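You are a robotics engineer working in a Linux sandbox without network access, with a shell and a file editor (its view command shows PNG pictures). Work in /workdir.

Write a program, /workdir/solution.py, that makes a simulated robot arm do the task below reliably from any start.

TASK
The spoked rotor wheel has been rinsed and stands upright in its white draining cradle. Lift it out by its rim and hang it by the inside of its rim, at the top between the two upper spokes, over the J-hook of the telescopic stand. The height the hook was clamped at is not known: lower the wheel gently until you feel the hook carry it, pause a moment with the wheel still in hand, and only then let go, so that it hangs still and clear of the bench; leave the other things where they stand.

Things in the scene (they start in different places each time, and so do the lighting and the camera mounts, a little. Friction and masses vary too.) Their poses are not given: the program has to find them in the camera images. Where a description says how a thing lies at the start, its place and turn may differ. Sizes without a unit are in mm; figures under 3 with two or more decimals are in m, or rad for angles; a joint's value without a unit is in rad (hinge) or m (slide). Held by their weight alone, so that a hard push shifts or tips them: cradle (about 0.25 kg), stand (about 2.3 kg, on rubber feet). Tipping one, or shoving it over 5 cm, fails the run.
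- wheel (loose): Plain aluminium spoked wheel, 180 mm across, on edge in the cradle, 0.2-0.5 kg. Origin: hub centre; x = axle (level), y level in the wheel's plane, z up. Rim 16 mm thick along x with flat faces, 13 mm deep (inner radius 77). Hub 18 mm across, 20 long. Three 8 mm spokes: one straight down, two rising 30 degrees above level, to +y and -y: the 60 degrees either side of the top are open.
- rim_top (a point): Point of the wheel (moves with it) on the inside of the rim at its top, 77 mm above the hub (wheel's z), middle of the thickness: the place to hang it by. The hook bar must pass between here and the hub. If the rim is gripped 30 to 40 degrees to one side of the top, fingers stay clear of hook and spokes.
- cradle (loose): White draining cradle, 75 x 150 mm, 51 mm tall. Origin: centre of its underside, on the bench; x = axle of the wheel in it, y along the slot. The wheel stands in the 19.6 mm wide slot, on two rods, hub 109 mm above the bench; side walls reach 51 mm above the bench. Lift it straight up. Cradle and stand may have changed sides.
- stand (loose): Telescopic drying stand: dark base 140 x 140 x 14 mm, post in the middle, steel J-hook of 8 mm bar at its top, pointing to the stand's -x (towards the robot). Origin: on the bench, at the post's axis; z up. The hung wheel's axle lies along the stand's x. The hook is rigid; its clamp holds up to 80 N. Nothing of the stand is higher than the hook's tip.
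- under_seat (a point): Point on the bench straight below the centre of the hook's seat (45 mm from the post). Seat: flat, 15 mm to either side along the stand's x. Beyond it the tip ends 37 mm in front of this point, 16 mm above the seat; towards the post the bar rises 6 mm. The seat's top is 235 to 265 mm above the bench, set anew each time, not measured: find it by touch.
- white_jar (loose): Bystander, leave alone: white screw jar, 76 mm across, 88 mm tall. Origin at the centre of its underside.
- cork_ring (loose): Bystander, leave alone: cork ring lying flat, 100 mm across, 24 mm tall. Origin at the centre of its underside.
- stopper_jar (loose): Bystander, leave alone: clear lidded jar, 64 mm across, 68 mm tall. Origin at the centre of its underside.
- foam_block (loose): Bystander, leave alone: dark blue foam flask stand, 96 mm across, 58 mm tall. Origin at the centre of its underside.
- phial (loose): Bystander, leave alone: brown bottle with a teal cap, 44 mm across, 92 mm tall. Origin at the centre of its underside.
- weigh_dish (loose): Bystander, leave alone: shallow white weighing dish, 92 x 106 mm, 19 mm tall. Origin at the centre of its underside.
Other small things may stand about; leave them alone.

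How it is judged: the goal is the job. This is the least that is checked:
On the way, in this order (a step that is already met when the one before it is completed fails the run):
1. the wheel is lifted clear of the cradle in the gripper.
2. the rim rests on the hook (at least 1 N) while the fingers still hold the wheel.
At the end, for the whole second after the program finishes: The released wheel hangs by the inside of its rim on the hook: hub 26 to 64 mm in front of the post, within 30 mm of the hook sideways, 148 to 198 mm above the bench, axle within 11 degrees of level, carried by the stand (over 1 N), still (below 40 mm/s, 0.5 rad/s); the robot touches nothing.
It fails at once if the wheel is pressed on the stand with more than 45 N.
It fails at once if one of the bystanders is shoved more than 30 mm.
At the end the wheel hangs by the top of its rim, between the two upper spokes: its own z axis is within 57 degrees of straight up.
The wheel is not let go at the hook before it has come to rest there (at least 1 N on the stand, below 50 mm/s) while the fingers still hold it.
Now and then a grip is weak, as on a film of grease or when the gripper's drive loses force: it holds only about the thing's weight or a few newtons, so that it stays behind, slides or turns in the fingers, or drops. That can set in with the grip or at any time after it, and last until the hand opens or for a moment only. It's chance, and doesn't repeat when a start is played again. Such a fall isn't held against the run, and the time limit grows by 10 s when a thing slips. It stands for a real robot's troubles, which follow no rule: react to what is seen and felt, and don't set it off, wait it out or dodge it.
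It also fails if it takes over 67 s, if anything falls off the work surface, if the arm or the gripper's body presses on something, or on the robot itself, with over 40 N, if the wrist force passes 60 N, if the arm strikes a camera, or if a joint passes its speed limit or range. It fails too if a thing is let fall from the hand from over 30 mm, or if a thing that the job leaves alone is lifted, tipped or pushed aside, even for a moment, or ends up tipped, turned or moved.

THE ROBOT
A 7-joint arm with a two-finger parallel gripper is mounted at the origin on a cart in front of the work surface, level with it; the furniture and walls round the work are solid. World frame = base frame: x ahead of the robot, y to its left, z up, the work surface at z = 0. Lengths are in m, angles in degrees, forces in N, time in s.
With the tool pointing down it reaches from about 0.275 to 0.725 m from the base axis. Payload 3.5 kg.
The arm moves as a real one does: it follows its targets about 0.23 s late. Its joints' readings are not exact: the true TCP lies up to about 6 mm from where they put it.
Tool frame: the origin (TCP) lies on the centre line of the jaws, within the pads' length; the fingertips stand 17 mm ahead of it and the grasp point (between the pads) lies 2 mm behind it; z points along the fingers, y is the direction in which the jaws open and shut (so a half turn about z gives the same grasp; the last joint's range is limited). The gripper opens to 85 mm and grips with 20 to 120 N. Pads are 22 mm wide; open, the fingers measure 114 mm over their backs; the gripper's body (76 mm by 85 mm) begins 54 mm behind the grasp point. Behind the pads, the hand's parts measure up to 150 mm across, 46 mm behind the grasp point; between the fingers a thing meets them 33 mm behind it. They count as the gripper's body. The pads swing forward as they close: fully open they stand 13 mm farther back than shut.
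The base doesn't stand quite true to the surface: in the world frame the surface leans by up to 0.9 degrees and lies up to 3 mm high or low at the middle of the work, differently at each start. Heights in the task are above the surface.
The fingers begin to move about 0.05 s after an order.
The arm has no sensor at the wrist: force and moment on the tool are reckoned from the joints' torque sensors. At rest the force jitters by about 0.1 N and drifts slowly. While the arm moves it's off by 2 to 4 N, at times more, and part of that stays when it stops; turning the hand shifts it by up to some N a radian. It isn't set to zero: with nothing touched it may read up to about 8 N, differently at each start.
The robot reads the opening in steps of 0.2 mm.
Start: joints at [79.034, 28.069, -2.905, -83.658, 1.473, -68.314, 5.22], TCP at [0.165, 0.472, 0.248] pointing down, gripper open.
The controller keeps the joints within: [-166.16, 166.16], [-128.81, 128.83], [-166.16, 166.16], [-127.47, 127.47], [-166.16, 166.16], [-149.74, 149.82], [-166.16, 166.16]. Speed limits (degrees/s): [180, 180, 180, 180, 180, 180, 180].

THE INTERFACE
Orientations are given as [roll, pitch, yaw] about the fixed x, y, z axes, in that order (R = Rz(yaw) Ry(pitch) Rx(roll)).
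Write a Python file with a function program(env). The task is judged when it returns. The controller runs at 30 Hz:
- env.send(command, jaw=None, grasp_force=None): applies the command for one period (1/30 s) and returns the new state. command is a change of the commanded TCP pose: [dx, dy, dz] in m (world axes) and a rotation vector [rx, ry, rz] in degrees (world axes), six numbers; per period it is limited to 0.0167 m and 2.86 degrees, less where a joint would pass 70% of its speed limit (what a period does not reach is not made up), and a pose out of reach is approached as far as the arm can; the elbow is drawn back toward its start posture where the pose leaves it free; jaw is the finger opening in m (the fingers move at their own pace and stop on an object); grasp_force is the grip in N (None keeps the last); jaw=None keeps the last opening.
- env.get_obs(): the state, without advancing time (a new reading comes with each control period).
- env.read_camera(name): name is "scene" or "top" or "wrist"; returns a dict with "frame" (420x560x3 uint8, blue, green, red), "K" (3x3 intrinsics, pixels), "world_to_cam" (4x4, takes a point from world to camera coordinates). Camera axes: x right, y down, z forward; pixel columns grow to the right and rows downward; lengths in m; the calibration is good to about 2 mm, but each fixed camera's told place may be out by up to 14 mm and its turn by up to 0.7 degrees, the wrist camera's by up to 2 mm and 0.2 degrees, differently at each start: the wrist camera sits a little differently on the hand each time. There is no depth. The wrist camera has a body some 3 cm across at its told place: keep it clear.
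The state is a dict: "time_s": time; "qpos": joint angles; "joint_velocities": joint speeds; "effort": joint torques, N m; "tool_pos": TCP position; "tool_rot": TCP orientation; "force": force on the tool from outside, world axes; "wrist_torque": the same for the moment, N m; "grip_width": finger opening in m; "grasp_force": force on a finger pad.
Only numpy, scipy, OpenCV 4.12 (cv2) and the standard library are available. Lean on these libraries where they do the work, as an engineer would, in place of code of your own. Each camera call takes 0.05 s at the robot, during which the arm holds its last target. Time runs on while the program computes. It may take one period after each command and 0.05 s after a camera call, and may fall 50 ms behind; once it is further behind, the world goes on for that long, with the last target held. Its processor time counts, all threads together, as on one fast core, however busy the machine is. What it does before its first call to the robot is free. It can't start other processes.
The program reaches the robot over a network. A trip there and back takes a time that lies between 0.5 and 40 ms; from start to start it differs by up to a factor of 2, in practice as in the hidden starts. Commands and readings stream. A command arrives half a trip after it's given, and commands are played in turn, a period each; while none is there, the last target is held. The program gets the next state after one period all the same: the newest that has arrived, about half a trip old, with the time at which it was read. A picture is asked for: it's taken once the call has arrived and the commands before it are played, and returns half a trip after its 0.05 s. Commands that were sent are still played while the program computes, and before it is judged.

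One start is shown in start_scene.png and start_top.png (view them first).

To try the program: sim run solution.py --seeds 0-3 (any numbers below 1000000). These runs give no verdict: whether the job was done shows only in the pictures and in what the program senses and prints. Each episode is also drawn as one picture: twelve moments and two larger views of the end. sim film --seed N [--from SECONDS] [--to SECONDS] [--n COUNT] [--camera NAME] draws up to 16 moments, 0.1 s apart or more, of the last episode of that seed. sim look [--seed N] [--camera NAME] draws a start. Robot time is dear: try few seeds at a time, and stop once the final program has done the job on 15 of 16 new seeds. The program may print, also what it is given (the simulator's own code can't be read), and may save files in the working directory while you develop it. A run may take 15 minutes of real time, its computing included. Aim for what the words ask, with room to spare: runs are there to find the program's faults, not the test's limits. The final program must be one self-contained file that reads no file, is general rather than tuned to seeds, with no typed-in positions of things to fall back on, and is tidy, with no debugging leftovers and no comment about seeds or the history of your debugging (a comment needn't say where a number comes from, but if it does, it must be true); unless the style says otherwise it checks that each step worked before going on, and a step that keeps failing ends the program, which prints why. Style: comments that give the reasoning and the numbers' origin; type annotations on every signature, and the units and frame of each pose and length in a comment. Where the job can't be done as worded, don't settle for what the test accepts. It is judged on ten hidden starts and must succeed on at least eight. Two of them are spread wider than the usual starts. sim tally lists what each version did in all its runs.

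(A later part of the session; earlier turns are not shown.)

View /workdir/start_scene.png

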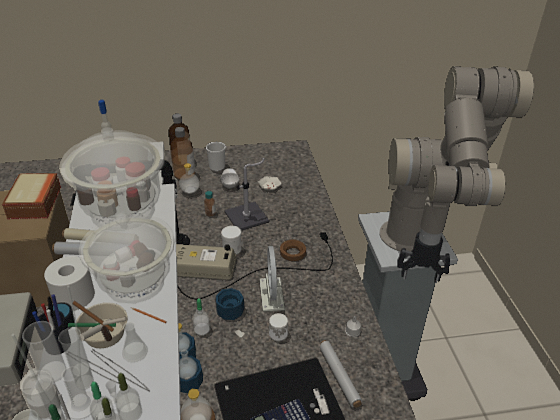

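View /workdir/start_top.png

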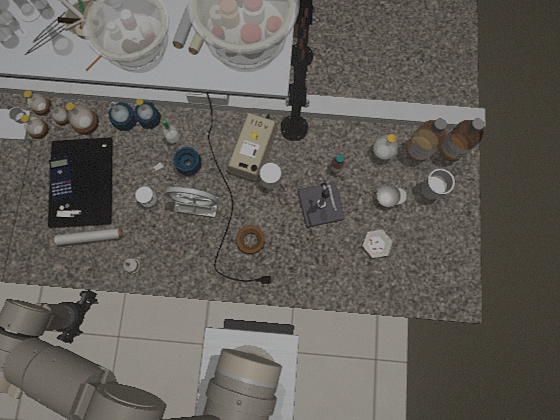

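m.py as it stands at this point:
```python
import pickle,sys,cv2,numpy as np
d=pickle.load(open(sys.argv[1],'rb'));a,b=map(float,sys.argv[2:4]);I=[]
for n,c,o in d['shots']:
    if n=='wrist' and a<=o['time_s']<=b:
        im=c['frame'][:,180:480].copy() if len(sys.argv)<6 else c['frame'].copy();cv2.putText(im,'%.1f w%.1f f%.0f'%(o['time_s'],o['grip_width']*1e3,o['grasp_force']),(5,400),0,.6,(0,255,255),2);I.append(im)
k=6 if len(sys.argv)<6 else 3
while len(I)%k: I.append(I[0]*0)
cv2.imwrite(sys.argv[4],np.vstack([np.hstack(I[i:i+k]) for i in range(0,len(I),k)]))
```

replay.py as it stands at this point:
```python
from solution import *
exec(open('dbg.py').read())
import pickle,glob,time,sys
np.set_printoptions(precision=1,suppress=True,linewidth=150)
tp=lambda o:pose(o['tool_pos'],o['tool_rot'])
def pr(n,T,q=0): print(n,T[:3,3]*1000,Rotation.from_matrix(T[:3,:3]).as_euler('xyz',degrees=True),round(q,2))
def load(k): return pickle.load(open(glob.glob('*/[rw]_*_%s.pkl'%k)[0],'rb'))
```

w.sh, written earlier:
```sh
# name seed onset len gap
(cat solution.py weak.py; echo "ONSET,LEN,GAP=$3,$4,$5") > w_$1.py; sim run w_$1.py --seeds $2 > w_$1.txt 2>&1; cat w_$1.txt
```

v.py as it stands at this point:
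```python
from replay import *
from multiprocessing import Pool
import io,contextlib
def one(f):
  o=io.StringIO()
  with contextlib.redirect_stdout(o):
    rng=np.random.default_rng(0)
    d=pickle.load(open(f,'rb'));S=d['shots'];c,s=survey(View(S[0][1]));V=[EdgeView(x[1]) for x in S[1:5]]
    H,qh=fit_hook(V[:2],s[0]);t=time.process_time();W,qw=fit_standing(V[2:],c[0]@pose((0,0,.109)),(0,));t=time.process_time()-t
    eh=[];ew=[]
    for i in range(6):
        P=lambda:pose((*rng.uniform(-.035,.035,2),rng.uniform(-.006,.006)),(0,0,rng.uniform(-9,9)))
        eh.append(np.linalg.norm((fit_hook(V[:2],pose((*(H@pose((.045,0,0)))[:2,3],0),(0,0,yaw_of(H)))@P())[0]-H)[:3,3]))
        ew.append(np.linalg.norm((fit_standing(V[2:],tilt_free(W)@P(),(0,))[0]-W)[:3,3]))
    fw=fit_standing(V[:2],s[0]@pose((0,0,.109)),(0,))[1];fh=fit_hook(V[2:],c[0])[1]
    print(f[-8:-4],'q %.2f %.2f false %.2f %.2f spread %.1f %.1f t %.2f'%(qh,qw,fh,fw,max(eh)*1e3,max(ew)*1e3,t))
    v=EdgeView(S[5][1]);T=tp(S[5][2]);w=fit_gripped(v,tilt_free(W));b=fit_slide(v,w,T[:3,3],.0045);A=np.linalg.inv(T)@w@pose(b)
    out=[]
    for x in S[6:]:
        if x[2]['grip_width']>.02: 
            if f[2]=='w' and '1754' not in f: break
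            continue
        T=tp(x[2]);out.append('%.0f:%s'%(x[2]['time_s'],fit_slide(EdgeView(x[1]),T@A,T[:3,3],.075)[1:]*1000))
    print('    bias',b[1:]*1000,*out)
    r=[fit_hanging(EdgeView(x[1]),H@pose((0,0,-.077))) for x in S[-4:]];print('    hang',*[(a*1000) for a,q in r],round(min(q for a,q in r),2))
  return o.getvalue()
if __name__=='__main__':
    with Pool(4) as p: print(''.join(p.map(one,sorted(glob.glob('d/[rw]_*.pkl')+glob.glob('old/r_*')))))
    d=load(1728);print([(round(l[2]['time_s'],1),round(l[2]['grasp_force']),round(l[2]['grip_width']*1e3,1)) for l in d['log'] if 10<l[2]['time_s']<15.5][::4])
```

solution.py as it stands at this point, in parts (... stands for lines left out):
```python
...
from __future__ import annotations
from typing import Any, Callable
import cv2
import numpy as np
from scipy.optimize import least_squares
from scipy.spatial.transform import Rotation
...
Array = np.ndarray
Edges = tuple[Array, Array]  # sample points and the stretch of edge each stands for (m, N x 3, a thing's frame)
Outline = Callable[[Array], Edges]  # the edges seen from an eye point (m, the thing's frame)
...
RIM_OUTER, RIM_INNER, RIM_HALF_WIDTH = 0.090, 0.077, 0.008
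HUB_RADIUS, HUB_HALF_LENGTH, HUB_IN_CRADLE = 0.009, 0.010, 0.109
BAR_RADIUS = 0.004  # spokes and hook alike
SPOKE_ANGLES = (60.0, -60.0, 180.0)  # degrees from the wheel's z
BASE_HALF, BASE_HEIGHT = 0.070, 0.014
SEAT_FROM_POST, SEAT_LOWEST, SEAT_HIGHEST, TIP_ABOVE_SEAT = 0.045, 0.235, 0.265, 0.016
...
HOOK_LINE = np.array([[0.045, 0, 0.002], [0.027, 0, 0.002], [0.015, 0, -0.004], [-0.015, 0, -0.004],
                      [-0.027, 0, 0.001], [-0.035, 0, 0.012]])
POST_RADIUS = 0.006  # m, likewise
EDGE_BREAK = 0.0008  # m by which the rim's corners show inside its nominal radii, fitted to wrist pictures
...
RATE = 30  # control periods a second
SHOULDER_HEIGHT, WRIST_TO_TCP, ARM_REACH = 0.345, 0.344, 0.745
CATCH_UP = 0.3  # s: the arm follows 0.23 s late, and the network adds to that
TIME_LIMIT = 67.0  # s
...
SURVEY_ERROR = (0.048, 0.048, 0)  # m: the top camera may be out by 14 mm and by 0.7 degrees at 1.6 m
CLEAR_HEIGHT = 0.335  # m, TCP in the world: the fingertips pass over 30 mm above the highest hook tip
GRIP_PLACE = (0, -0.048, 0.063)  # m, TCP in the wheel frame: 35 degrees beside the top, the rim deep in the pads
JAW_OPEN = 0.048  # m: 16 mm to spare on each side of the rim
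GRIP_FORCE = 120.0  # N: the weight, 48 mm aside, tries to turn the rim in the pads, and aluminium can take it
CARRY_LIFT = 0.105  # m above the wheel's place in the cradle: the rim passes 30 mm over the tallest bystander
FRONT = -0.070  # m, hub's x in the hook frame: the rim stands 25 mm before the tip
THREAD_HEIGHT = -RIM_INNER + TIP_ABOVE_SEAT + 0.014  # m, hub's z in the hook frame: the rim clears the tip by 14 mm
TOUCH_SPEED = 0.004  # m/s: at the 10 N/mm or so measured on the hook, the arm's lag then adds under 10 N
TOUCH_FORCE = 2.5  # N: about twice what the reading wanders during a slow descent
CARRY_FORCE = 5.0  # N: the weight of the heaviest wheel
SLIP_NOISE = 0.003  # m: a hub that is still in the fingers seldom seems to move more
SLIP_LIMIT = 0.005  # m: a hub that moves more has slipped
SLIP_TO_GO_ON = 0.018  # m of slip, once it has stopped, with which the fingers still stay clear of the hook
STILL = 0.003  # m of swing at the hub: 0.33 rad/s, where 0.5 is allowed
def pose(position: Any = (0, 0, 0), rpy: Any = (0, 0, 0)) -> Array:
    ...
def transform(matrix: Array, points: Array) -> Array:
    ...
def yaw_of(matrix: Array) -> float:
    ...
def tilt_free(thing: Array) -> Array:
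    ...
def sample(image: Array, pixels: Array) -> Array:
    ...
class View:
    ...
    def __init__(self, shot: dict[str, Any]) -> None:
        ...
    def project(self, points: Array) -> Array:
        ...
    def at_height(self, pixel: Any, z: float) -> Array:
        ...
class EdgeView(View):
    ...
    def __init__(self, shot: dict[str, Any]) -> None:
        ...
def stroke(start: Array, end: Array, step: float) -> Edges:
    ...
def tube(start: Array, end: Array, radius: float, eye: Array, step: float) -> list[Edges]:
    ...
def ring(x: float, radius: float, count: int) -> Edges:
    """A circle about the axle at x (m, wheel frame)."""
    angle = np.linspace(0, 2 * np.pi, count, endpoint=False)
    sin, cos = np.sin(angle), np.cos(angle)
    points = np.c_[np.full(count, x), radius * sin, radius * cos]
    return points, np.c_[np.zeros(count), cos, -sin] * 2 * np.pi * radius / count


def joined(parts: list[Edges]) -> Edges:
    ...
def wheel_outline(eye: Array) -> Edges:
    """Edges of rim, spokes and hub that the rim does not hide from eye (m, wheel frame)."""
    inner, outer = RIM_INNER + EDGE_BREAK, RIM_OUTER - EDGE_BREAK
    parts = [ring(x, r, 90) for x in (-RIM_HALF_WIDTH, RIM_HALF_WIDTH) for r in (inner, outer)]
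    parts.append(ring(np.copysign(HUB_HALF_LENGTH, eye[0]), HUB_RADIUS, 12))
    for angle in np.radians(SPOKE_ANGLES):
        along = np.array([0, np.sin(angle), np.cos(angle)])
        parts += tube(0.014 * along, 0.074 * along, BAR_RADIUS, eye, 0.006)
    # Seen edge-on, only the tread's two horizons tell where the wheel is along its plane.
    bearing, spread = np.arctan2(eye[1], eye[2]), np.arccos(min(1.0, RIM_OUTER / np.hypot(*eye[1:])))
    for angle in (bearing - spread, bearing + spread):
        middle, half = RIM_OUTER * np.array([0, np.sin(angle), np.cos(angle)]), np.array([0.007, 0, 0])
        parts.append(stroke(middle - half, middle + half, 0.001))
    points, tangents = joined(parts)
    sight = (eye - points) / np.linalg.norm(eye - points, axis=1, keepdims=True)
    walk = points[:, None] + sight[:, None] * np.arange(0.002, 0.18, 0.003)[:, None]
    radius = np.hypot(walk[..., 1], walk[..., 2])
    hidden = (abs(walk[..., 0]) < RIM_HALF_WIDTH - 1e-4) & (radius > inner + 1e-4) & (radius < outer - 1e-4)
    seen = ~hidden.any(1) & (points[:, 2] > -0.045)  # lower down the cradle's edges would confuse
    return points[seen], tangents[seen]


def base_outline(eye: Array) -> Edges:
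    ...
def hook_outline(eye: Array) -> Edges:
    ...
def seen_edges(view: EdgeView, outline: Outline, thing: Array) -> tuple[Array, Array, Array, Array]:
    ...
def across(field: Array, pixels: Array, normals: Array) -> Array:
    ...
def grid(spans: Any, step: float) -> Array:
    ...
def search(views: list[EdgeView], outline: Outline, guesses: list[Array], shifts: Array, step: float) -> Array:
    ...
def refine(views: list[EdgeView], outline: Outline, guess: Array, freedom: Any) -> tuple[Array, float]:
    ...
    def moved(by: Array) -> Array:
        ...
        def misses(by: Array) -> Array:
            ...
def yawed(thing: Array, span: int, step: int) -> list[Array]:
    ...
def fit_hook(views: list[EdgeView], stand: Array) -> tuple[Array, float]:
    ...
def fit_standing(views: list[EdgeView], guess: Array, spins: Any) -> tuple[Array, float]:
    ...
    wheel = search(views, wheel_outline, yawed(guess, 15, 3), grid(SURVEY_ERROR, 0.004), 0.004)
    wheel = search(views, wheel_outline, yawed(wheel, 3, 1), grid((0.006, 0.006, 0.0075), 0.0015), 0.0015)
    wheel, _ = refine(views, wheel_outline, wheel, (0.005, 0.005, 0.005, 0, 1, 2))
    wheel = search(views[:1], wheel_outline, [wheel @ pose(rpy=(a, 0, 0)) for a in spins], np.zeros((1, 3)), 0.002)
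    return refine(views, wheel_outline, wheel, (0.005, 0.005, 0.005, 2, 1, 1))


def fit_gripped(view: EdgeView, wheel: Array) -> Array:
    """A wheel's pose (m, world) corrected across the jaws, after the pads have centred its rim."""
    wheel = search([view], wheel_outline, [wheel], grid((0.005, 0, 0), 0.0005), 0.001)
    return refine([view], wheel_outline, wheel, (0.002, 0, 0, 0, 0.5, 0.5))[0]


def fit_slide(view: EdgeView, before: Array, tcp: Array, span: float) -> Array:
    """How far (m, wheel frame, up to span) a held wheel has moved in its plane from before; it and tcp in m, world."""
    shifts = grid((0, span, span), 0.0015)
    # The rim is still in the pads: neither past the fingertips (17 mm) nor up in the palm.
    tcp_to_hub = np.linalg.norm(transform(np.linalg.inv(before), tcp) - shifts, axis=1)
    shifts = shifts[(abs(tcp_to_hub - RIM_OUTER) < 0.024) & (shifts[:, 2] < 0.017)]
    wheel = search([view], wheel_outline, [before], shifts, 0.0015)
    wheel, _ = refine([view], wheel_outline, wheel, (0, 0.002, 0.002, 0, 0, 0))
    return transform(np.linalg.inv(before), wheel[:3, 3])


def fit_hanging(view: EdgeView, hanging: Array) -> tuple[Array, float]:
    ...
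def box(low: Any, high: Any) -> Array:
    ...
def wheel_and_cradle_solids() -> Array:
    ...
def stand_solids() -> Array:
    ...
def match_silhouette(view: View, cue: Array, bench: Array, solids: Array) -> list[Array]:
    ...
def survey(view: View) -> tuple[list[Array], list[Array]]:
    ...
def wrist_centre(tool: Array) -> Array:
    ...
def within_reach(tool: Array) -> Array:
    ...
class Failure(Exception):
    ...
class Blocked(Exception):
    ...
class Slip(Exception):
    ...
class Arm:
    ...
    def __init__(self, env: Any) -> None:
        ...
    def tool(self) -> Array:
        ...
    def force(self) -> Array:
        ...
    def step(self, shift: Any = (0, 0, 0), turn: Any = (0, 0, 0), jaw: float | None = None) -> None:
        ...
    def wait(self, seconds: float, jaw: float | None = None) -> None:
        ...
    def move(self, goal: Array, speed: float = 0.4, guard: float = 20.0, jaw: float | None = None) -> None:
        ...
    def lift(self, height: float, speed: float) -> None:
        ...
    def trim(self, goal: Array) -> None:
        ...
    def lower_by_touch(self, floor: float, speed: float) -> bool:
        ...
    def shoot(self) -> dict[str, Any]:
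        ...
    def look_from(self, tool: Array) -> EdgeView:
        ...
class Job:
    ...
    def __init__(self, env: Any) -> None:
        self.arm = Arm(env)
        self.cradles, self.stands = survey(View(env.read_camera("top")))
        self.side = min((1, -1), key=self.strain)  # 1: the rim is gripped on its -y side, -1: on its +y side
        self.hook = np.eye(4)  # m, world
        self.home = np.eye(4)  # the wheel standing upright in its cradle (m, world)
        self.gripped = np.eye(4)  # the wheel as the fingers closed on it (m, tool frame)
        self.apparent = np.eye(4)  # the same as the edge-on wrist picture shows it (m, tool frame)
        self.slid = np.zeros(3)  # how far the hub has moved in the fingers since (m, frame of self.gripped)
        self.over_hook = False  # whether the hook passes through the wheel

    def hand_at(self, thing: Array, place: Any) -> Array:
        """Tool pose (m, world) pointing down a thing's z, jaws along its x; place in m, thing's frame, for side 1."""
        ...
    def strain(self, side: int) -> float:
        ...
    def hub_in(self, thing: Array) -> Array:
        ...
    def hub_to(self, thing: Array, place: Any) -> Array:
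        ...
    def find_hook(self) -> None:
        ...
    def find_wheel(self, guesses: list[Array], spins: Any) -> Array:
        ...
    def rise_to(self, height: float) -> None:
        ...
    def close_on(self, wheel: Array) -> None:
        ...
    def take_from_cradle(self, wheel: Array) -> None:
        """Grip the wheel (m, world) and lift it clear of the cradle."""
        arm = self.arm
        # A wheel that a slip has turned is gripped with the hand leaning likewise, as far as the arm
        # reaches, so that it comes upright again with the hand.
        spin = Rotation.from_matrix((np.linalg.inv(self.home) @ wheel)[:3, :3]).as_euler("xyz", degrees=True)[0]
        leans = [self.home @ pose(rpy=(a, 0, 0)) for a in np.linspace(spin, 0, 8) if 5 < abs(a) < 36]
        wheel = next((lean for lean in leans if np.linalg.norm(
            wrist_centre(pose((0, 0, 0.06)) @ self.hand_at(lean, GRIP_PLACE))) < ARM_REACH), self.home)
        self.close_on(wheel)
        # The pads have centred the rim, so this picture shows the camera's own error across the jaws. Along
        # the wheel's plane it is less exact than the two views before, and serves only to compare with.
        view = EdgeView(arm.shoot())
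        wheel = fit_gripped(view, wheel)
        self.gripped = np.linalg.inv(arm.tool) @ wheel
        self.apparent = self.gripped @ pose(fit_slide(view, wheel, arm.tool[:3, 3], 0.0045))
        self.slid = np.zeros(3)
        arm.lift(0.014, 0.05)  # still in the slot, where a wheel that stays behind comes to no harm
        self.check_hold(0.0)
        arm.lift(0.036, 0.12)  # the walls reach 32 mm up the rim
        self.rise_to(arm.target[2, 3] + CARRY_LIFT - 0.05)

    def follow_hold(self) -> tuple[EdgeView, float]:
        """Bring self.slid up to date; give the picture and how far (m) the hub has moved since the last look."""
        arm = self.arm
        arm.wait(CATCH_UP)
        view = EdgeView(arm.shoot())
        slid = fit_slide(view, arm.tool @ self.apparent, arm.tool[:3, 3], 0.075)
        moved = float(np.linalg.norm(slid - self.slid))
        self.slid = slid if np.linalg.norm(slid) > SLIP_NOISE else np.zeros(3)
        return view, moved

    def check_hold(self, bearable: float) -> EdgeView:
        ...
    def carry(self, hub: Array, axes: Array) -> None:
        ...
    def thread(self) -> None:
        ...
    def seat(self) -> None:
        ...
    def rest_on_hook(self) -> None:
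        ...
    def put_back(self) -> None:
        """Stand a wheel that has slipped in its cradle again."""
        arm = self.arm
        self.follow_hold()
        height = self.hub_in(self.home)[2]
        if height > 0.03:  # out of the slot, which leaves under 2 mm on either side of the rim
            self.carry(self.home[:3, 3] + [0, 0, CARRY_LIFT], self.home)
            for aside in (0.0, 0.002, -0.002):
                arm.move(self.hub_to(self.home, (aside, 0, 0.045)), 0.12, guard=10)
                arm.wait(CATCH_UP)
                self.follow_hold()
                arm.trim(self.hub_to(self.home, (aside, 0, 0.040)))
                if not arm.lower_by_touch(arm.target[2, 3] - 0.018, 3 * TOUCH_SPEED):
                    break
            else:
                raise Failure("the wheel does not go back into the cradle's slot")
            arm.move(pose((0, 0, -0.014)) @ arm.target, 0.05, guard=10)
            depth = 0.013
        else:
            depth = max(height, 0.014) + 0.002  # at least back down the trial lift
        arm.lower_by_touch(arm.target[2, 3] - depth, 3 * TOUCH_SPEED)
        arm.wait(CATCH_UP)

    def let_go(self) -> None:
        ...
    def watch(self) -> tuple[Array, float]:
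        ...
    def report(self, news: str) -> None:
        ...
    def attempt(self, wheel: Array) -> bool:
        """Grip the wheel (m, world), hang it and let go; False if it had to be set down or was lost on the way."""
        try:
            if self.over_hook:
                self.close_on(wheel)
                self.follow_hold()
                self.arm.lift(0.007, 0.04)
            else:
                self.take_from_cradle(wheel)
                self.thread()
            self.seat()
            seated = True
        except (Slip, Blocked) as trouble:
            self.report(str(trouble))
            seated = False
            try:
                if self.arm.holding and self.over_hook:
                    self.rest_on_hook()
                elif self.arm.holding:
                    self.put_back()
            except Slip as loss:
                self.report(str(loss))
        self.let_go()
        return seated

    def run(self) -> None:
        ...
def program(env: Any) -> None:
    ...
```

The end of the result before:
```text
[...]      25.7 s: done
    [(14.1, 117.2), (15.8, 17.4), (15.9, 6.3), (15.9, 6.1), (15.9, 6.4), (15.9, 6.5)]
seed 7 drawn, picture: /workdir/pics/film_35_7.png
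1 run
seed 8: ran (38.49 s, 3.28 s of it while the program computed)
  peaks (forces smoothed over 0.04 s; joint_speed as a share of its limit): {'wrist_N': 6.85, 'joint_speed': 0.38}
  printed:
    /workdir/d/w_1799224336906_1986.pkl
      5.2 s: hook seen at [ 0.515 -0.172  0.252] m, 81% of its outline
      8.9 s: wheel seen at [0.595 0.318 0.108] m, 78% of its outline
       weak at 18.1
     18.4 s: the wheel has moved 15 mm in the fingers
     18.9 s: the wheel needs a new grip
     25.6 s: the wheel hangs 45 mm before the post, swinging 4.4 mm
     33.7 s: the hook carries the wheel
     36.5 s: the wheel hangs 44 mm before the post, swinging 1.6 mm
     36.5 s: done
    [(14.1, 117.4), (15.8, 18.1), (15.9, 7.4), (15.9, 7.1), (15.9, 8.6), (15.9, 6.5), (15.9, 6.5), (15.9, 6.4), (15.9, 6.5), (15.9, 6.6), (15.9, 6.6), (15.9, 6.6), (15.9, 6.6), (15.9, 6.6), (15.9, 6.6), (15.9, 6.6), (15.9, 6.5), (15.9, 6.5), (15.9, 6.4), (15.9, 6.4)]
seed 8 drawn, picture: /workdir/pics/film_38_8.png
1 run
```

```bash
cd /workdir; python3 m.py d/w_*_1987.pkl 17 40 c.png full; cat > v.py <<'E'
from replay import *
d=load(1987)
for c,j,o in d['log'][::3]:
    if o['time_s']>20.5: print('%.2f'%o['time_s'],c[:3]*3e4,o['tool_pos']*1e3,o['force'],o['qpos'][3].round())
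print([(s[2]['time_s'],s[2]['tool_pos']*1e3) for s in d['shots'][5:]])
E
python3 v.py; sim film --seed 10 --from 21 --to 26 --n 8 --camera wrist
```

```text
20.55 [ 39.1 -83.7   0. ] [ 621.1 -223.9  295.2] [5.3 6.3 1.4] -39.0
20.65 [ 17.9 -38.4   0. ] [ 628.2 -239.6  294.8] [4.3 6.5 0.3] -34.0
20.75 [ 2.6 -1.1 -6.6] [ 633.3 -251.2  294.2] [4.8 6.  0.1] -30.0
20.85 [ 17.6  -7.3 -44.6] [ 636.3 -258.4  293.5] [6.3 6.  0.3] -27.0
20.95 [ 30.3 -12.6 -76.8] [ 637.7 -261.9  293.1] [ 5.8  5.8 -0.2] -26.0
21.05 [ 39.  -16.2 -99.1] [ 639.4 -263.1  292.6] [6.  6.1 1.3] -26.0
21.15 [  42.7  -17.8 -108.5] [ 641.8 -264.1  288.7] [5.8 6.8 1.8] -26.0
21.25 [  40.9  -17.  -103.8] [ 645.9 -266.   281.4] [5.7 4.9 2. ] -26.0
21.35 [ 33.7 -14.  -85.6] [ 649.6 -267.7  271.4] [5.5 6.6 0.3] -26.0
21.45 [ 22.1  -9.2 -56.2] [ 653.3 -269.2  260.5] [6.2 5.3 0.7] -26.0
21.55 [  7.7  -3.2 -19.6] [ 656.5 -270.5  250.9] [5.6 6.2 1.6] -26.0
21.65 [0. 0. 0.] [ 659.1 -271.6  243.7] [4.8 6.  2.2] -26.0
21.75 [0. 0. 0.] [ 661.1 -272.4  240.2] [5.8 6.1 1.2] -26.0
21.85 [0. 0. 0.] [ 662.1 -273.3  239.6] [5.6 5.6 1.8] -26.0
21.95 [0. 0. 0.] [ 662.1 -273.2  237.5] [5.8 5.5 1.5] -26.0
22.05 [0. 0. 0.] [ 662.1 -272.9  236.3] [5.5 5.3 1. ] -26.0
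22.15 [0. 0. 0.] [ 662.3 -273.1  237.1] [5.6 4.9 1.1] -27.0
22.42 [ -1.   -3.3 -12. ] [ 662.4 -273.1  237.8] [5.9 5.4 0.6] -27.0
22.52 [ -2.   -6.6 -24. ] [ 662.4 -273.2  237.7] [5.9 5.3 0.8] -27.0
22.62 [ -1.   -3.3 -12. ] [ 662.5 -273.4  237.1] [5.8 5.5 1.2] -28.0
22.72 [  0.   0. -12.] [ 662.3 -273.7  235.5] [5.7 5.9 0.8] -28.0
22.82 [  0.   0. -12.] [ 662.  -274.2  233.9] [5.2 5.7 0.5] -28.0
22.92 [  0.   0. -12.] [ 662.  -274.4  232.8] [4.9 5.9 1.6] -29.0
23.02 [  0.   0. -12.] [ 662.1 -274.4  231.7] [5.1 6.5 1.3] -29.0
23.12 [  0.   0. -12.] [ 662.1 -274.4  230.5] [4.9 6.4 1.5] -30.0
23.22 [  0.   0. -12.] [ 662.1 -274.4  229.2] [5.4 6.4 1.2] -30.0
23.32 [  0.   0. -12.] [ 662.  -274.5  228. ] [5.1 6.  1.1] -30.0
23.42 [  0.   0. -12.] [ 662.  -274.5  226.9] [5.2 5.9 1.7] -31.0
23.52 [  0.   0. -12.] [ 662.  -274.6  225.7] [5.2 5.6 1.3] -31.0
23.62 [  0.   0. -12.] [ 662.  -274.7  224.5] [5.7 6.  1.7] -31.0
23.72 [  0.   0. -12.] [ 662.  -274.8  223.3] [6.2 6.3 0.9] -32.0
23.82 [  0.   0. -12.] [ 662.1 -274.6  222.1] [6.3 5.9 0.8] -32.0
23.92 [  0.   0. -12.] [ 662.4 -274.3  221.2] [5.6 6.1 5.7] -32.0
24.02 [0. 0. 0.] [ 662.6 -274.5  221. ] [ 4.4  6.4 11.5] -32.0
24.12 [0. 0. 0.] [ 662.7 -274.9  220.8] [ 4.7  6.6 15.6] -33.0
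24.22 [0. 0. 0.] [ 662.7 -275.   220.7] [ 4.7  6.6 16.4] -33.0
24.32 [ 7.9 -0.8 80.6] [ 662.6 -275.2  220.7] [ 4.8  6.5 16.9] -33.0
24.42 [ 9.7 -1.  98.9] [ 662.5 -275.1  220.7] [ 5.2  6.8 13.8] -33.0
24.52 [ -2.6   0.5 -23.6] [ 661.7 -273.7  222.7] [ 5.1  5.9 -1.8] -32.0
24.62 [ -14.3    2.7 -127.8] [ 663.7 -274.3  231.4] [5.  6.4 1.6] -30.0
24.72 [ -11.7    2.2 -104.1] [ 665.  -274.9  234.1] [5.4 6.9 2.7] -30.0
[(12.1, array([ 668.9, -243.8,  174.2])), (12.9333, array([ 668.8, -243.7,  187.4])), (17.4, array([433.3, 330. , 269.8])), (17.8167, array([432.9, 330.4, 269. ])), (22.25, array([ 662.4, -273.3,  237.7]))]
picture: /workdir/pics/part_0_10.png
```

```bash
cd /workdir; python3 - <<'E'
def rep(s,a,b):
    assert s.count(a)==1,(s.count(a),a); return s.replace(a,b)
s=open('act.py').read()
s=rep(s,'''        self.slid = np.zeros(3)
        arm.lift(0.014''','''        self.slid = np.zeros(3)
        # Fingers that close off centre take up the slot's play and then push the cradle along.
        pushed = transform(np.linalg.inv(self.home), wheel[:3, 3])[0]
        self.home = self.home @ pose((pushed - np.clip(pushed, -0.001, 0.001), 0, 0))
        arm.lift(0.014''')
s=rep(s,'''                    break
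            else:
                raise Failure("the wheel does not''','''                    break
                arm.move(pose((0, 0, 0.008)) @ arm.target, 0.05, guard=np.inf)  # it has come down on a wall
            else:
                raise Failure("the wheel does not''')
s=rep(s,"(0.0, 0.002, -0.002)","(0.0, 0.0025, -0.0025)")
open('act.py','w').write(s)
E
cat head.py vis.py coarse.py act.py > solution.py
sh w.sh E 10 2.6 99 0.01583 & sh w.sh H 1 2.4 99 0.01583 & sh w.sh F 2 7.3 0.3 0.018 & sh w.sh I 3 0 99 0.01585 & wait
```

```text
seed 10: ran (26.69 s, 1.85 s of it while the program computed)
  peaks (forces smoothed over 0.04 s; joint_speed as a share of its limit): {'wrist_N': 22.47, 'joint_speed': 0.45}
  printed:
    /workdir/d/w_1799224500938_2128.pkl
      5.5 s: hook seen at [0.508 0.283 0.251] m, 88% of its outline
      9.5 s: wheel seen at [ 0.663 -0.292  0.111] m, 81% of its outline
       weak at 14.4917
     17.8 s: the wheel has moved 35 mm in the fingers
     17.8 s: the wheel needs a new grip
    stopped: the arm met something on its way
    [(13.9, 117.1), (15.6, 19.6), (15.9, 7.5), (15.9, 7.4), (15.9, 7.2), (15.9, 7.0), (15.9, 6.9), (15.9, 6.9), (15.9, 6.8), (15.9, 6.8), (15.9, 6.8), (15.9, 6.8), (15.9, 6.8), (15.9, 6.8), (15.9, 6.8), (15.9, 6.8), (15.9, 6.8), (15.9, 6.8), (15.9, 6.8), (15.9, 6.8)]
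seed 10 drawn, picture: /workdir/pics/film_41_10.png
1 run
seed 2: ran (24.88 s, 2.33 s of it while the program computed)
  peaks (forces smoothed over 0.04 s; joint_speed as a share of its limit): {'wrist_N': 27.45, 'joint_speed': 0.44}
  printed:
    /workdir/d/w_1799224501130_2124.pkl
      4.1 s: hook seen at [0.503 0.246 0.249] m, 87% of its outline
      7.2 s: wheel seen at [ 0.546 -0.256  0.107] m, 74% of its outline
       weak at 16.7
     17.4 s: the wheel has moved 10 mm in the fingers
     20.0 s: the hook carries the wheel
     22.8 s: the wheel hangs 44 mm before the post, swinging 2.2 mm
     22.8 s: done
    [(14.1, 117.2), (17.6, 0.0), (17.9, 0.0), (17.9, 0.0), (17.9, 0.0)]
seed 2 drawn, picture: /workdir/pics/film_40_2.png
1 run
seed 3: ran (38.15 s, 2.94 s of it while the program computed)
  peaks (forces smoothed over 0.04 s; joint_speed as a share of its limit): {'wrist_N': 16.46, 'joint_speed': 0.47}
  printed:
    /workdir/d/w_1799224500942_2134.pkl
      5.3 s: hook seen at [ 0.457 -0.226  0.234] m, 87% of its outline
      8.8 s: wheel seen at [0.604 0.261 0.11 ] m, 59% of its outline
       weak at 11.2417
     13.7 s: the wheel has moved 16 mm in the fingers
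     13.7 s: the wheel needs a new grip
     19.2 s: wheel seen at [0.603 0.259 0.11 ] m, 63% of its outline
     33.5 s: the hook carries the wheel
     36.3 s: the wheel hangs 43 mm before the post, swinging 0.8 mm
     36.3 s: done
    [(48.0, 0.0), (43.3, 0.0), (33.5, 0.0), (23.4, 0.0), (16.1, 3.0), (15.9, 6.3), (15.9, 6.3), (15.9, 6.3), (15.9, 6.2), (15.9, 6.4), (15.9, 6.5), (15.9, 6.5), (15.9, 6.5), (15.9, 6.5), (15.9, 6.6), (15.9, 6.6), (15.9, 6.3), (15.9, 6.3), (15.9, 6.4), (15.9, 6.4)]
seed 3 drawn, picture: /workdir/pics/film_42_3.png
1 run
seed 1: ran (46.07 s, 3.21 s of it while the program computed)
  peaks (forces smoothed over 0.04 s; joint_speed as a share of its limit): {'wrist_N': 17.37, 'joint_speed': 0.48}
  printed:
    /workdir/d/w_1799224501959_2122.pkl
      4.1 s: hook seen at [0.533 0.307 0.259] m, 81% of its outline
      7.3 s: wheel seen at [ 0.51  -0.136  0.11 ] m, 69% of its outline
       weak at 12.0
     14.8 s: the wheel has moved 39 mm in the fingers
     14.8 s: the wheel needs a new grip
     26.5 s: wheel seen at [ 0.51  -0.137  0.11 ] m, 69% of its outline
     33.9 s: the wheel has moved 11 mm in the fingers
     41.3 s: the hook carries the wheel
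     44.1 s: the wheel hangs 46 mm before the post, swinging 1.2 mm
     44.1 s: done
    [(14.1, 117.0), (15.8, 19.1), (15.9, 8.4), (15.9, 8.2), (15.9, 8.1), (15.9, 8.0), (15.9, 7.8), (15.9, 7.6), (15.9, 7.5), (15.9, 7.4), (15.9, 7.4), (15.9, 7.4), (15.9, 7.4), (15.9, 7.4), (15.9, 7.4), (15.9, 7.4), (15.9, 7.4), (15.9, 7.4), (15.9, 7.4), (15.9, 7.4)]
seed 1 drawn, picture: /workdir/pics/film_39_1.png
1 run
```

```bash
cd /workdir; python3 m.py d/w_*_2122.pkl 28 42 a.png;python3 m.py d/w_*_2128.pkl 11 40 c.png; cat > v.py <<'E'
from replay import *
d=load(2128)
for c,j,o in d['log'][::3]:
    if o['time_s']>22.5: print('%.2f'%o['time_s'],c[:3]*3e4,o['tool_pos']*1e3,o['force'],o['tool_rot'])
print([(s[2]['time_s'],s[2]['tool_pos']*1e3,s[2]['tool_rot']) for s in d['shots'][5:]])
for c,j,o in d['log']:
    if 11.5<o['time_s']<12.5: print('%.2f'%o['time_s'],o['tool_pos']*1e3,o['force'],o['grip_width'],o['grasp_force'])
E
python3 v.py; sim film --seed 10 --from 22 --to 26.5 --n 6 --camera wrist
```

View /workdir/a.png

View /workdir/c.png

```text
22.52 [0. 0. 0.] [ 663.2 -273.7  237. ] [6.2 5.9 1.5] [-178.7   -0.1  -95.6]
22.62 [0. 0. 0.] [ 663.1 -273.2  235.6] [6.4 6.1 1.2] [-178.8   -0.   -95.6]
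22.73 [0. 0. 0.] [ 663.3 -273.4  236.5] [6.  6.2 0.8] [-178.7   -0.1  -95.6]
22.94 [ -1.   -2.3 -12.9] [ 663.3 -273.4  237.1] [5.3 6.3 0.7] [-178.7   -0.1  -95.6]
23.04 [ -2.1  -4.7 -25.8] [ 663.4 -273.4  237. ] [5.4 6.2 0.7] [-178.7   -0.1  -95.6]
23.14 [ -1.   -2.3 -12.9] [ 663.4 -273.6  236.3] [5.5 6.5 0.9] [-178.7   -0.1  -95.6]
23.24 [  0.   0. -12.] [ 663.2 -273.8  234.5] [5.6 6.2 0.5] [-178.7   -0.1  -95.6]
23.34 [  0.   0. -12.] [ 662.9 -274.1  232.8] [5.6 5.3 0.6] [-178.8   -0.   -95.6]
23.44 [  0.   0. -12.] [ 662.9 -274.3  231.7] [5.5 5.7 1.2] [-178.8   -0.   -95.6]
23.54 [  0.   0. -12.] [ 662.9 -274.3  230.6] [5.7 5.4 1.2] [-178.8   -0.   -95.6]
23.64 [  0.   0. -12.] [ 662.9 -274.3  229.3] [6.  5.9 1.4] [-178.8   -0.   -95.6]
23.74 [  0.   0. -12.] [ 662.9 -274.3  228.1] [6.1 6.  0.7] [-178.8   -0.   -95.6]
23.84 [  0.   0. -12.] [ 662.9 -274.4  226.9] [6.2 5.9 0.8] [-178.8   -0.   -95.6]
23.94 [  0.   0. -12.] [ 662.9 -274.4  225.8] [6.3 6.2 1.4] [-178.8   -0.1  -95.6]
24.04 [  0.   0. -12.] [ 662.9 -274.6  224.6] [5.5 5.8 1.8] [-178.8   -0.1  -95.6]
24.14 [  0.   0. -12.] [ 662.9 -274.7  223.4] [5.7 5.9 1.4] [-178.8   -0.1  -95.6]
24.24 [  0.   0. -12.] [ 662.9 -274.7  222.2] [6.3 6.  1.3] [-178.8   -0.1  -95.6]
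24.34 [  0.   0. -12.] [ 663.1 -274.4  221.1] [5.8 5.6 6. ] [-178.8   -0.1  -95.6]
24.44 [0. 0. 0.] [ 663.4 -274.4  220.9] [ 5.2  6.2 11.4] [-178.7   -0.1  -95.6]
24.54 [0. 0. 0.] [ 663.7 -274.6  220.7] [ 4.9  6.4 15.8] [-178.6   -0.1  -95.6]
24.64 [0. 0. 0.] [ 663.7 -274.8  220.6] [ 4.8  6.7 17.8] [-178.6   -0.1  -95.6]
24.74 [ 0.   0.  20.8] [ 663.7 -275.   220.6] [ 4.8  7.  18.5] [-178.5   -0.1  -95.6]
24.84 [ 0.   0.  41.7] [ 663.5 -275.2  220.6] [ 4.9  7.1 17.7] [-178.5   -0.1  -95.7]
24.94 [ 0.   0.  20.8] [ 663.4 -274.8  220.6] [ 5.2  6.2 14.5] [-178.6   -0.1  -95.6]
25.04 [ 6.5 -0.7 29.7] [ 663.  -273.8  221.1] [6.9 5.  3.2] [-178.8    0.   -95.6]
25.14 [ -7.6   3.3 -43.8] [ 662.8 -273.4  223.2] [ 6.4  7.2 -0.4] [-178.8    0.1  -95.6]
25.24 [-15.2   6.6 -87.7] [ 663.4 -274.   226.4] [5.8 6.  0. ] [-178.7   -0.   -95.6]
25.34 [ -7.6   3.3 -43.8] [ 663.7 -274.4  225.5] [5.6 5.5 1.2] [-178.7   -0.   -95.6]
[(12.375, array([ 668.8, -243.7,  174.1]), array([-179.9,   -0. ,  -96. ])), (13.275, array([ 668.8, -243.6,  187.3]), array([-180.,   -0.,  -96.])), (17.7583, array([433.4, 327.4, 268.3]), array([-178.7,   -0.1,  -87.4])), (18.2667, array([433. , 327.8, 267.4]), array([-178.7,   -0.1,  -87.3])), (22.825, array([ 663.4, -273.6,  237.1]), array([-178.7,   -0.1,  -95.6]))]
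11.51 [ 669.4 -244.2  172.6] [5.7 6.  5.1] 0.047973999999999996 0.0
11.54 [ 669.3 -244.2  172.4] [5.6 6.  4.7] 0.047973999999999996 0.0
11.57 [ 669.3 -244.2  172.4] [5.8 6.1 4.7] 0.047973999999999996 0.0
11.61 [ 669.4 -244.2  172.6] [5.7 6.  4.8] 0.047973999999999996 0.0
11.64 [ 669.4 -244.2  172.9] [5.6 6.3 5.1] 0.047973999999999996 0.0
11.68 [ 669.4 -244.2  173.1] [5.6 6.3 4.9] 0.047973999999999996 0.0
11.71 [ 669.3 -244.2  173.3] [5.9 6.2 4.5] 0.047973999999999996 0.0
11.74 [ 669.2 -244.2  173.5] [5.9 6.1 4.3] 0.047973999999999996 0.0
11.78 [ 669.1 -244.1  173.7] [5.8 6.4 4.3] 0.047973999999999996 0.0
11.81 [ 669.  -244.1  173.9] [5.7 6.3 4.1] 0.047973999999999996 0.0
11.84 [ 668.9 -244.1  174. ] [5.5 6.2 4.2] 0.047973999999999996 0.0
11.88 [ 668.8 -244.   174. ] [5.6 6.2 4.4] 0.047973999999999996 0.0
11.91 [ 668.8 -244.   174. ] [5.4 6.3 4.3] 0.047973999999999996 0.0
11.94 [ 668.8 -243.8  174. ] [5.5 6.2 4. ] 0.047973999999999996 0.0
11.97 [ 668.9 -243.7  174. ] [5.5 6.3 3.7] 0.044488 0.0
12.01 [ 668.8 -243.7  173.9] [5.8 6.5 3.9] 0.039674 0.0
12.04 [ 668.8 -243.7  173.9] [5.8 6.4 3.9] 0.034694 0.0
12.07 [ 668.8 -243.7  173.9] [5.8 6.5 4. ] 0.029714 0.0
12.11 [ 668.8 -243.8  173.9] [5.8 6.4 4.1] 0.024734 0.0
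12.14 [ 668.7 -243.8  173.8] [5.1 6.6 3.8] 0.019754 0.0
12.18 [ 668.8 -243.7  173.9] [5.9 7.6 8.2] 0.015106 47.90349914197577
12.21 [ 668.8 -243.7  174.2] [5.3 5.8 4. ] 0.013944 116.94986997172236
12.24 [ 668.8 -243.7  174.2] [5.4 6.2 5.2] 0.013944 117.25946998223662
12.28 [ 668.8 -243.7  174.1] [5.3 6.9 6.9] 0.013944 117.49611290171742
12.31 [ 668.8 -243.8  174.2] [5.  6.2 4.8] 0.013944 117.40617351606488
12.47 [ 668.8 -243.8  174.1] [5.3 6.6 6.7] 0.013944 117.46451368555427
picture: /workdir/pics/part_1_10.png
```

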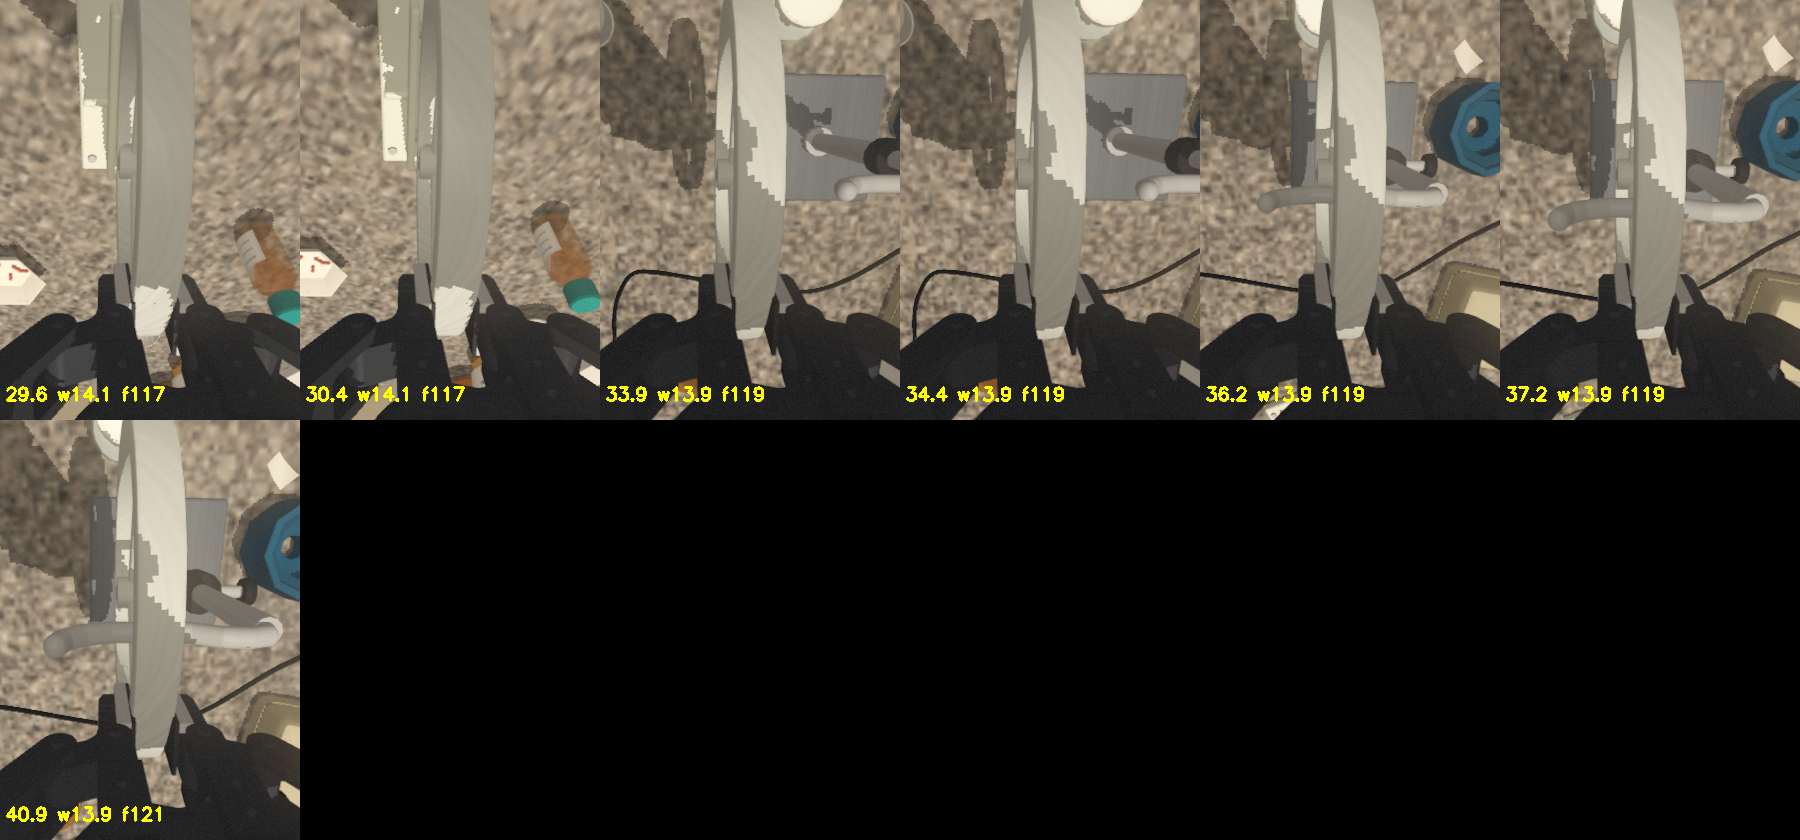

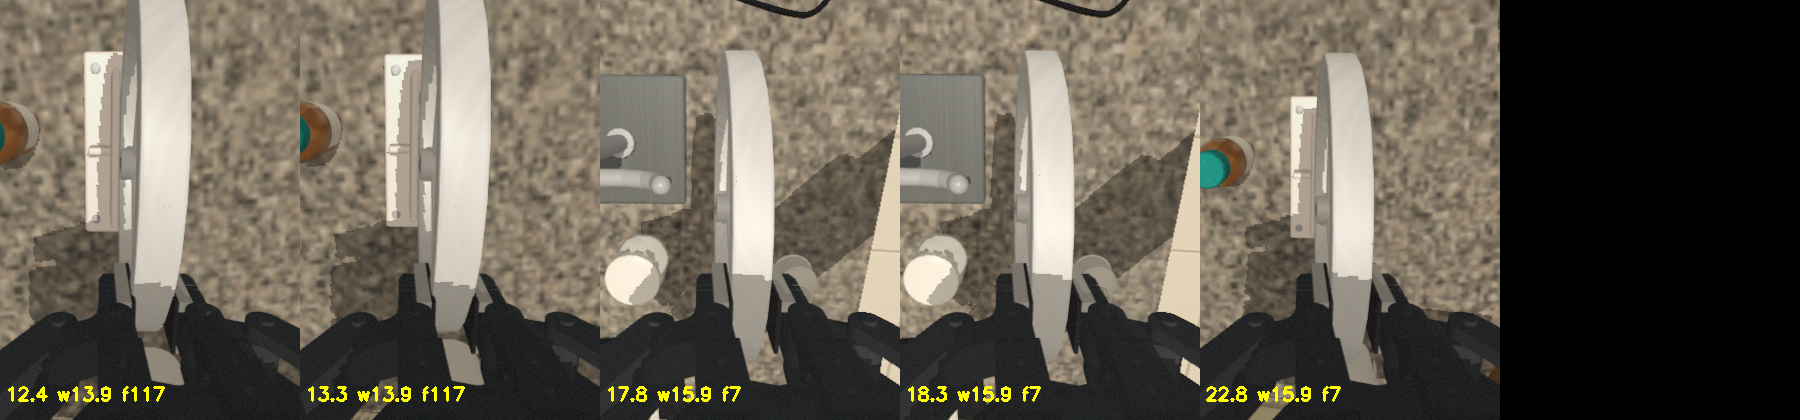

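```bash
cd /workdir; python3 - <<'E'
def rep(s,a,b):
    assert s.count(a)==1,(s.count(a),a); return s.replace(a,b)
v=open('vis.py').read()
a=v.index("def fit_gripped");b=v.index("def fit_slide")
v=v[:a]+'''def fit_gripped(view: EdgeView, wheel: Array) -> tuple[Array, Array]:
    """A wheel's pose corrected across the jaws that have centred it, and the pose it seems to have (all m, world)."""
    wheel = search([view], wheel_outline, [wheel], grid((0.005, 0, 0), 0.0005), 0.001)
    wheel, _ = refine([view], wheel_outline, wheel, (0.002, 0, 0, 0, 0, 0))
    return wheel, refine([view], wheel_outline, wheel, (0.001, 0.001, 0.001, 0, 0.2, 0.3))[0]


'''+v[b:]
v=rep(v,"tcp: Array, span: float) -> Array:","tcp: Array) -> Array:")
v=rep(v,"(m, wheel frame, up to span)","(m, wheel frame)")
v=rep(v,"grid((0, span, span), 0.0015)","grid((0, 0.075, 0.045), 0.0015)")
open('vis.py','w').write(v)
s=open('act.py').read()
a=s.index("        view = EdgeView(arm.shoot())\n        wheel = fit_gripped");b=s.index("        self.slid = np.zeros(3)\n        # Fingers")
s=s[:a]+'''        wheel, apparent = fit_gripped(EdgeView(arm.shoot()), wheel)
        self.gripped, self.apparent = np.linalg.inv(arm.tool) @ wheel, np.linalg.inv(arm.tool) @ apparent
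'''+s[b:]
s=rep(s,"arm.tool[:3, 3], 0.075)","arm.tool[:3, 3])")
s=rep(s,"# it has come down on a wall\n","# it has come down on a wall\n                arm.wait(CATCH_UP)\n")
s=rep(s,"                self.arm.lift(0.007, 0.04)\n","                self.arm.lift(0.007, 0.04)\n                self.check_hold(0.0)\n")
open('act.py','w').write(s)
E
cat head.py vis.py coarse.py act.py > solution.py
cat > v.py <<'E'
from replay import *
from multiprocessing import Pool
def one(f):
    S=pickle.load(open(f,'rb'))['shots'];c,s=survey(View(S[0][1]));V=[EdgeView(x[1]) for x in S[1:5]]
    W,qw=fit_standing(V[2:],c[0]@pose((0,0,.109)),(0,));W=tilt_free(W)
    T=tp(S[5][2]);w,a=fit_gripped(EdgeView(S[5][1]),W);A=np.linalg.inv(T)@a;D=np.linalg.inv(w)@a
    out=[]
    for x in S[6:]:
        if x[2]['grip_width']>.02: break
        T=tp(x[2]);out.append('%.0f:%s'%(x[2]['time_s'],fit_slide(EdgeView(x[1]),T@A,T[:3,3])[1:]*1000))
    return f"{f[2]}{f[-8:-4]} push {(np.linalg.inv(W)@w)[0,3]*1e3:.1f} app {D[:3,3]*1e3} {Rotation.from_matrix(D[:3,:3]).as_rotvec(degrees=True)} "+' '.join(out)
with Pool(4) as p: print('\n'.join(p.map(one,sorted(glob.glob('d/[rw]_*.pkl')))))
E
export OMP_NUM_THREADS=1 OPENBLAS_NUM_THREADS=1; python3 v.py
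```

```text
r1518 push -0.7 app [ 0.3 -1.3 -2.8] [ 0.   0.5 -0.1] 11:[-0.3 -0.3] 15:[-1.  -0.4] 17:[ 0.4 -2. ] 18:[-0.8 -0.2] 21:[0.2 0.4]
r1520 push -0.2 app [ 0.1 -1.9 -3.3] [ 0.   0.2 -0.4] 12:[-0.6 -0.6] 16:[-0.3 -1. ] 18:[-1.2 -1.5] 19:[-0.8 -0.4] 22:[ 0.2 -0. ]
r1516 push -1.6 app [ 0.2 -2.  -3.6] [ 0.   0.8 -0.4] 11:[-0.2 -0.3] 15:[-0.9 -0.3] 16:[-1.2 -1.6] 17:[-0.3 -0.3] 20:[0.3 0.2]
r1522 push -1.1 app [ 0.2 -2.6 -3.1] [-0.  -0.  -0.6] 12:[-0.4 -0.8] 16:[-0.5 -0.7] 18:[-1.  -1.3] 19:[-0.4 -0.2] 22:[0.7 0.3]
r1550 push -1.1 app [ 0.1 -2.7 -2.3] [ 0.   0.1 -0.5] 13:[-0.1 -0.7] 17:[ 0.3 -0.6] 18:[-1.  -1.4] 19:[-0.2 -0.1] 22:[0.7 0.2]
r1553 push -0.3 app [-0.1 -1.9 -2.7] [ 0.   0.5 -0.1] 13:[-0.6 -0.1] 17:[-0.6 -0.3] 18:[-1.4 -1.9] 19:[-0.7 -0.1] 23:[0.1 0.2]
r1569 push -0.3 app [ 0.1 -2.4 -3. ] [ 0.   0.3 -0. ] 12:[ 2.5 -1.2] 16:[-0.   0.4] 17:[ 1.9 -1.8] 19:[0.1 0.2] 21:[0.8 0.9]
r1566 push 3.5 app [-1.8 -0.6 -1.6] [ 0.   1.  -0.3] 13:[ 0.5 -0.8] 18:[ 0.9 -1. ] 19:[-0.3  0. ] 21:[ 0.3 -0.4] 22:[0.4 1.1]
w1664 push -1.1 app [-0.1 -2.  -4. ] [ 0.   0.8 -0.5] 11:[-9.1 -9.3] 11:[-13.6  -8.9]
w1688 push -0.3 app [ 0.1 -2.  -3.5] [ 0.   0.1 -0.3] 12:[-0.4 -0.6] 16:[-5.6 -5.9] 16:[-4.6 -5.6] 20:[-4.5 -5.8]
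w1728 push -0.5 app [ 0.1 -1.6 -3.1] [ 0.   0.6 -0. ] 11:[ 1.2 -0.9] 15:[-5.6 -4.4] 16:[-7.7 -8. ] 20:[-41.8 -18.6]
w1754 push -1.0 app [ 0.2 -2.8 -3.4] [-0.  -0.  -0.6] 12:[-0.4 -0.7] 16:[ 2.  -1.7] 17:[-0.6 -1.2] 18:[-0.9 -0.2] 20:[-8.2 -6. ] 20:[-8.3 -6.2]
w1782 push 2.9 app [-1.5  2.1 -5.6] [ 0.   0.2 -0.6] 13:[ 0.8 -4.3] 17:[ 38.7 -20.5] 18:[ 34.  -20.2] 22:[ 33.8 -21.1]
w1808 push -0.2 app [-0.2 -2.9 -2.3] [ 0.   0.5 -0.3] 13:[ 0.1 -0.2] 17:[ 0.7 -0.5] 18:[-0.5 -1.8] 19:[ 0.3 -0.3] 20:[ 2.7 -7.2] 21:[ 2.7 -7.3]
w1979 push -0.4 app [-0.  -2.3 -2.8] [ 0.   0.3 -0.2] 12:[ 2.1 -1.5] 16:[-0.1  0.3] 18:[ 1.3 -1.9] 19:[-0.6 -0. ] 22:[0.5 0.5]
w1987 push 3.6 app [-1.7 -1.1 -1. ] [ 0.   1.1 -0.3] 13:[ 0.6 -0.9] 17:[ 32.7 -17.5] 18:[ 32.8 -17.1] 22:[ 34.2 -17.6]
w1986 push -1.2 app [ 0.2 -2.5 -2.2] [ 0.   0.1 -0.6] 13:[-0.2 -0.9] 17:[ 1.3 -1. ] 18:[-14.4  -9.5] 19:[-37.  -17.8] 19:[-36.8 -15.9]
w1977 push -1.3 app [ 0.2 -2.6 -3.1] [ 0.   0.  -0.8] 12:[-0.5 -0.7] 16:[-0.1 -0.9] 18:[-0.9 -1.1] 19:[-10.2  -6.4] 19:[-8.4 -5.9] 22:[-8.8 -6. ]
w2128 push 3.4 app [-1.7 -0.3 -2.3] [ 0.   0.9 -0.2] 13:[ 0.6 -1. ] 18:[ 30.8 -16.1] 18:[ 30.9 -16.1] 23:[ 31.9 -16.7]
w2134 push -1.2 app [ 0.3 -0.6 -0. ] [-0.  -0.4 -0.4] 14:[-13.4  -8.8] 14:[-14.4  -9.4]
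w2124 push -0.5 app [-0.  -2.3 -3.5] [ 0.   0.3 -0.3] 11:[ 1.6 -1. ] 15:[0.9 1.9] 16:[-0.9 -1.5] 17:[ 4.8 -9.3] 18:[ 5.3 -8.9] 20:[ 4.9 -8.6]
w2122 push -2.3 app [-0.  -1.5 -3.6] [ 0.   0.5 -0.8] 11:[-0.9 -0.7] 15:[-35.9 -15.4] 15:[-35.3 -15. ] 19:[-35.2 -15. ]
```

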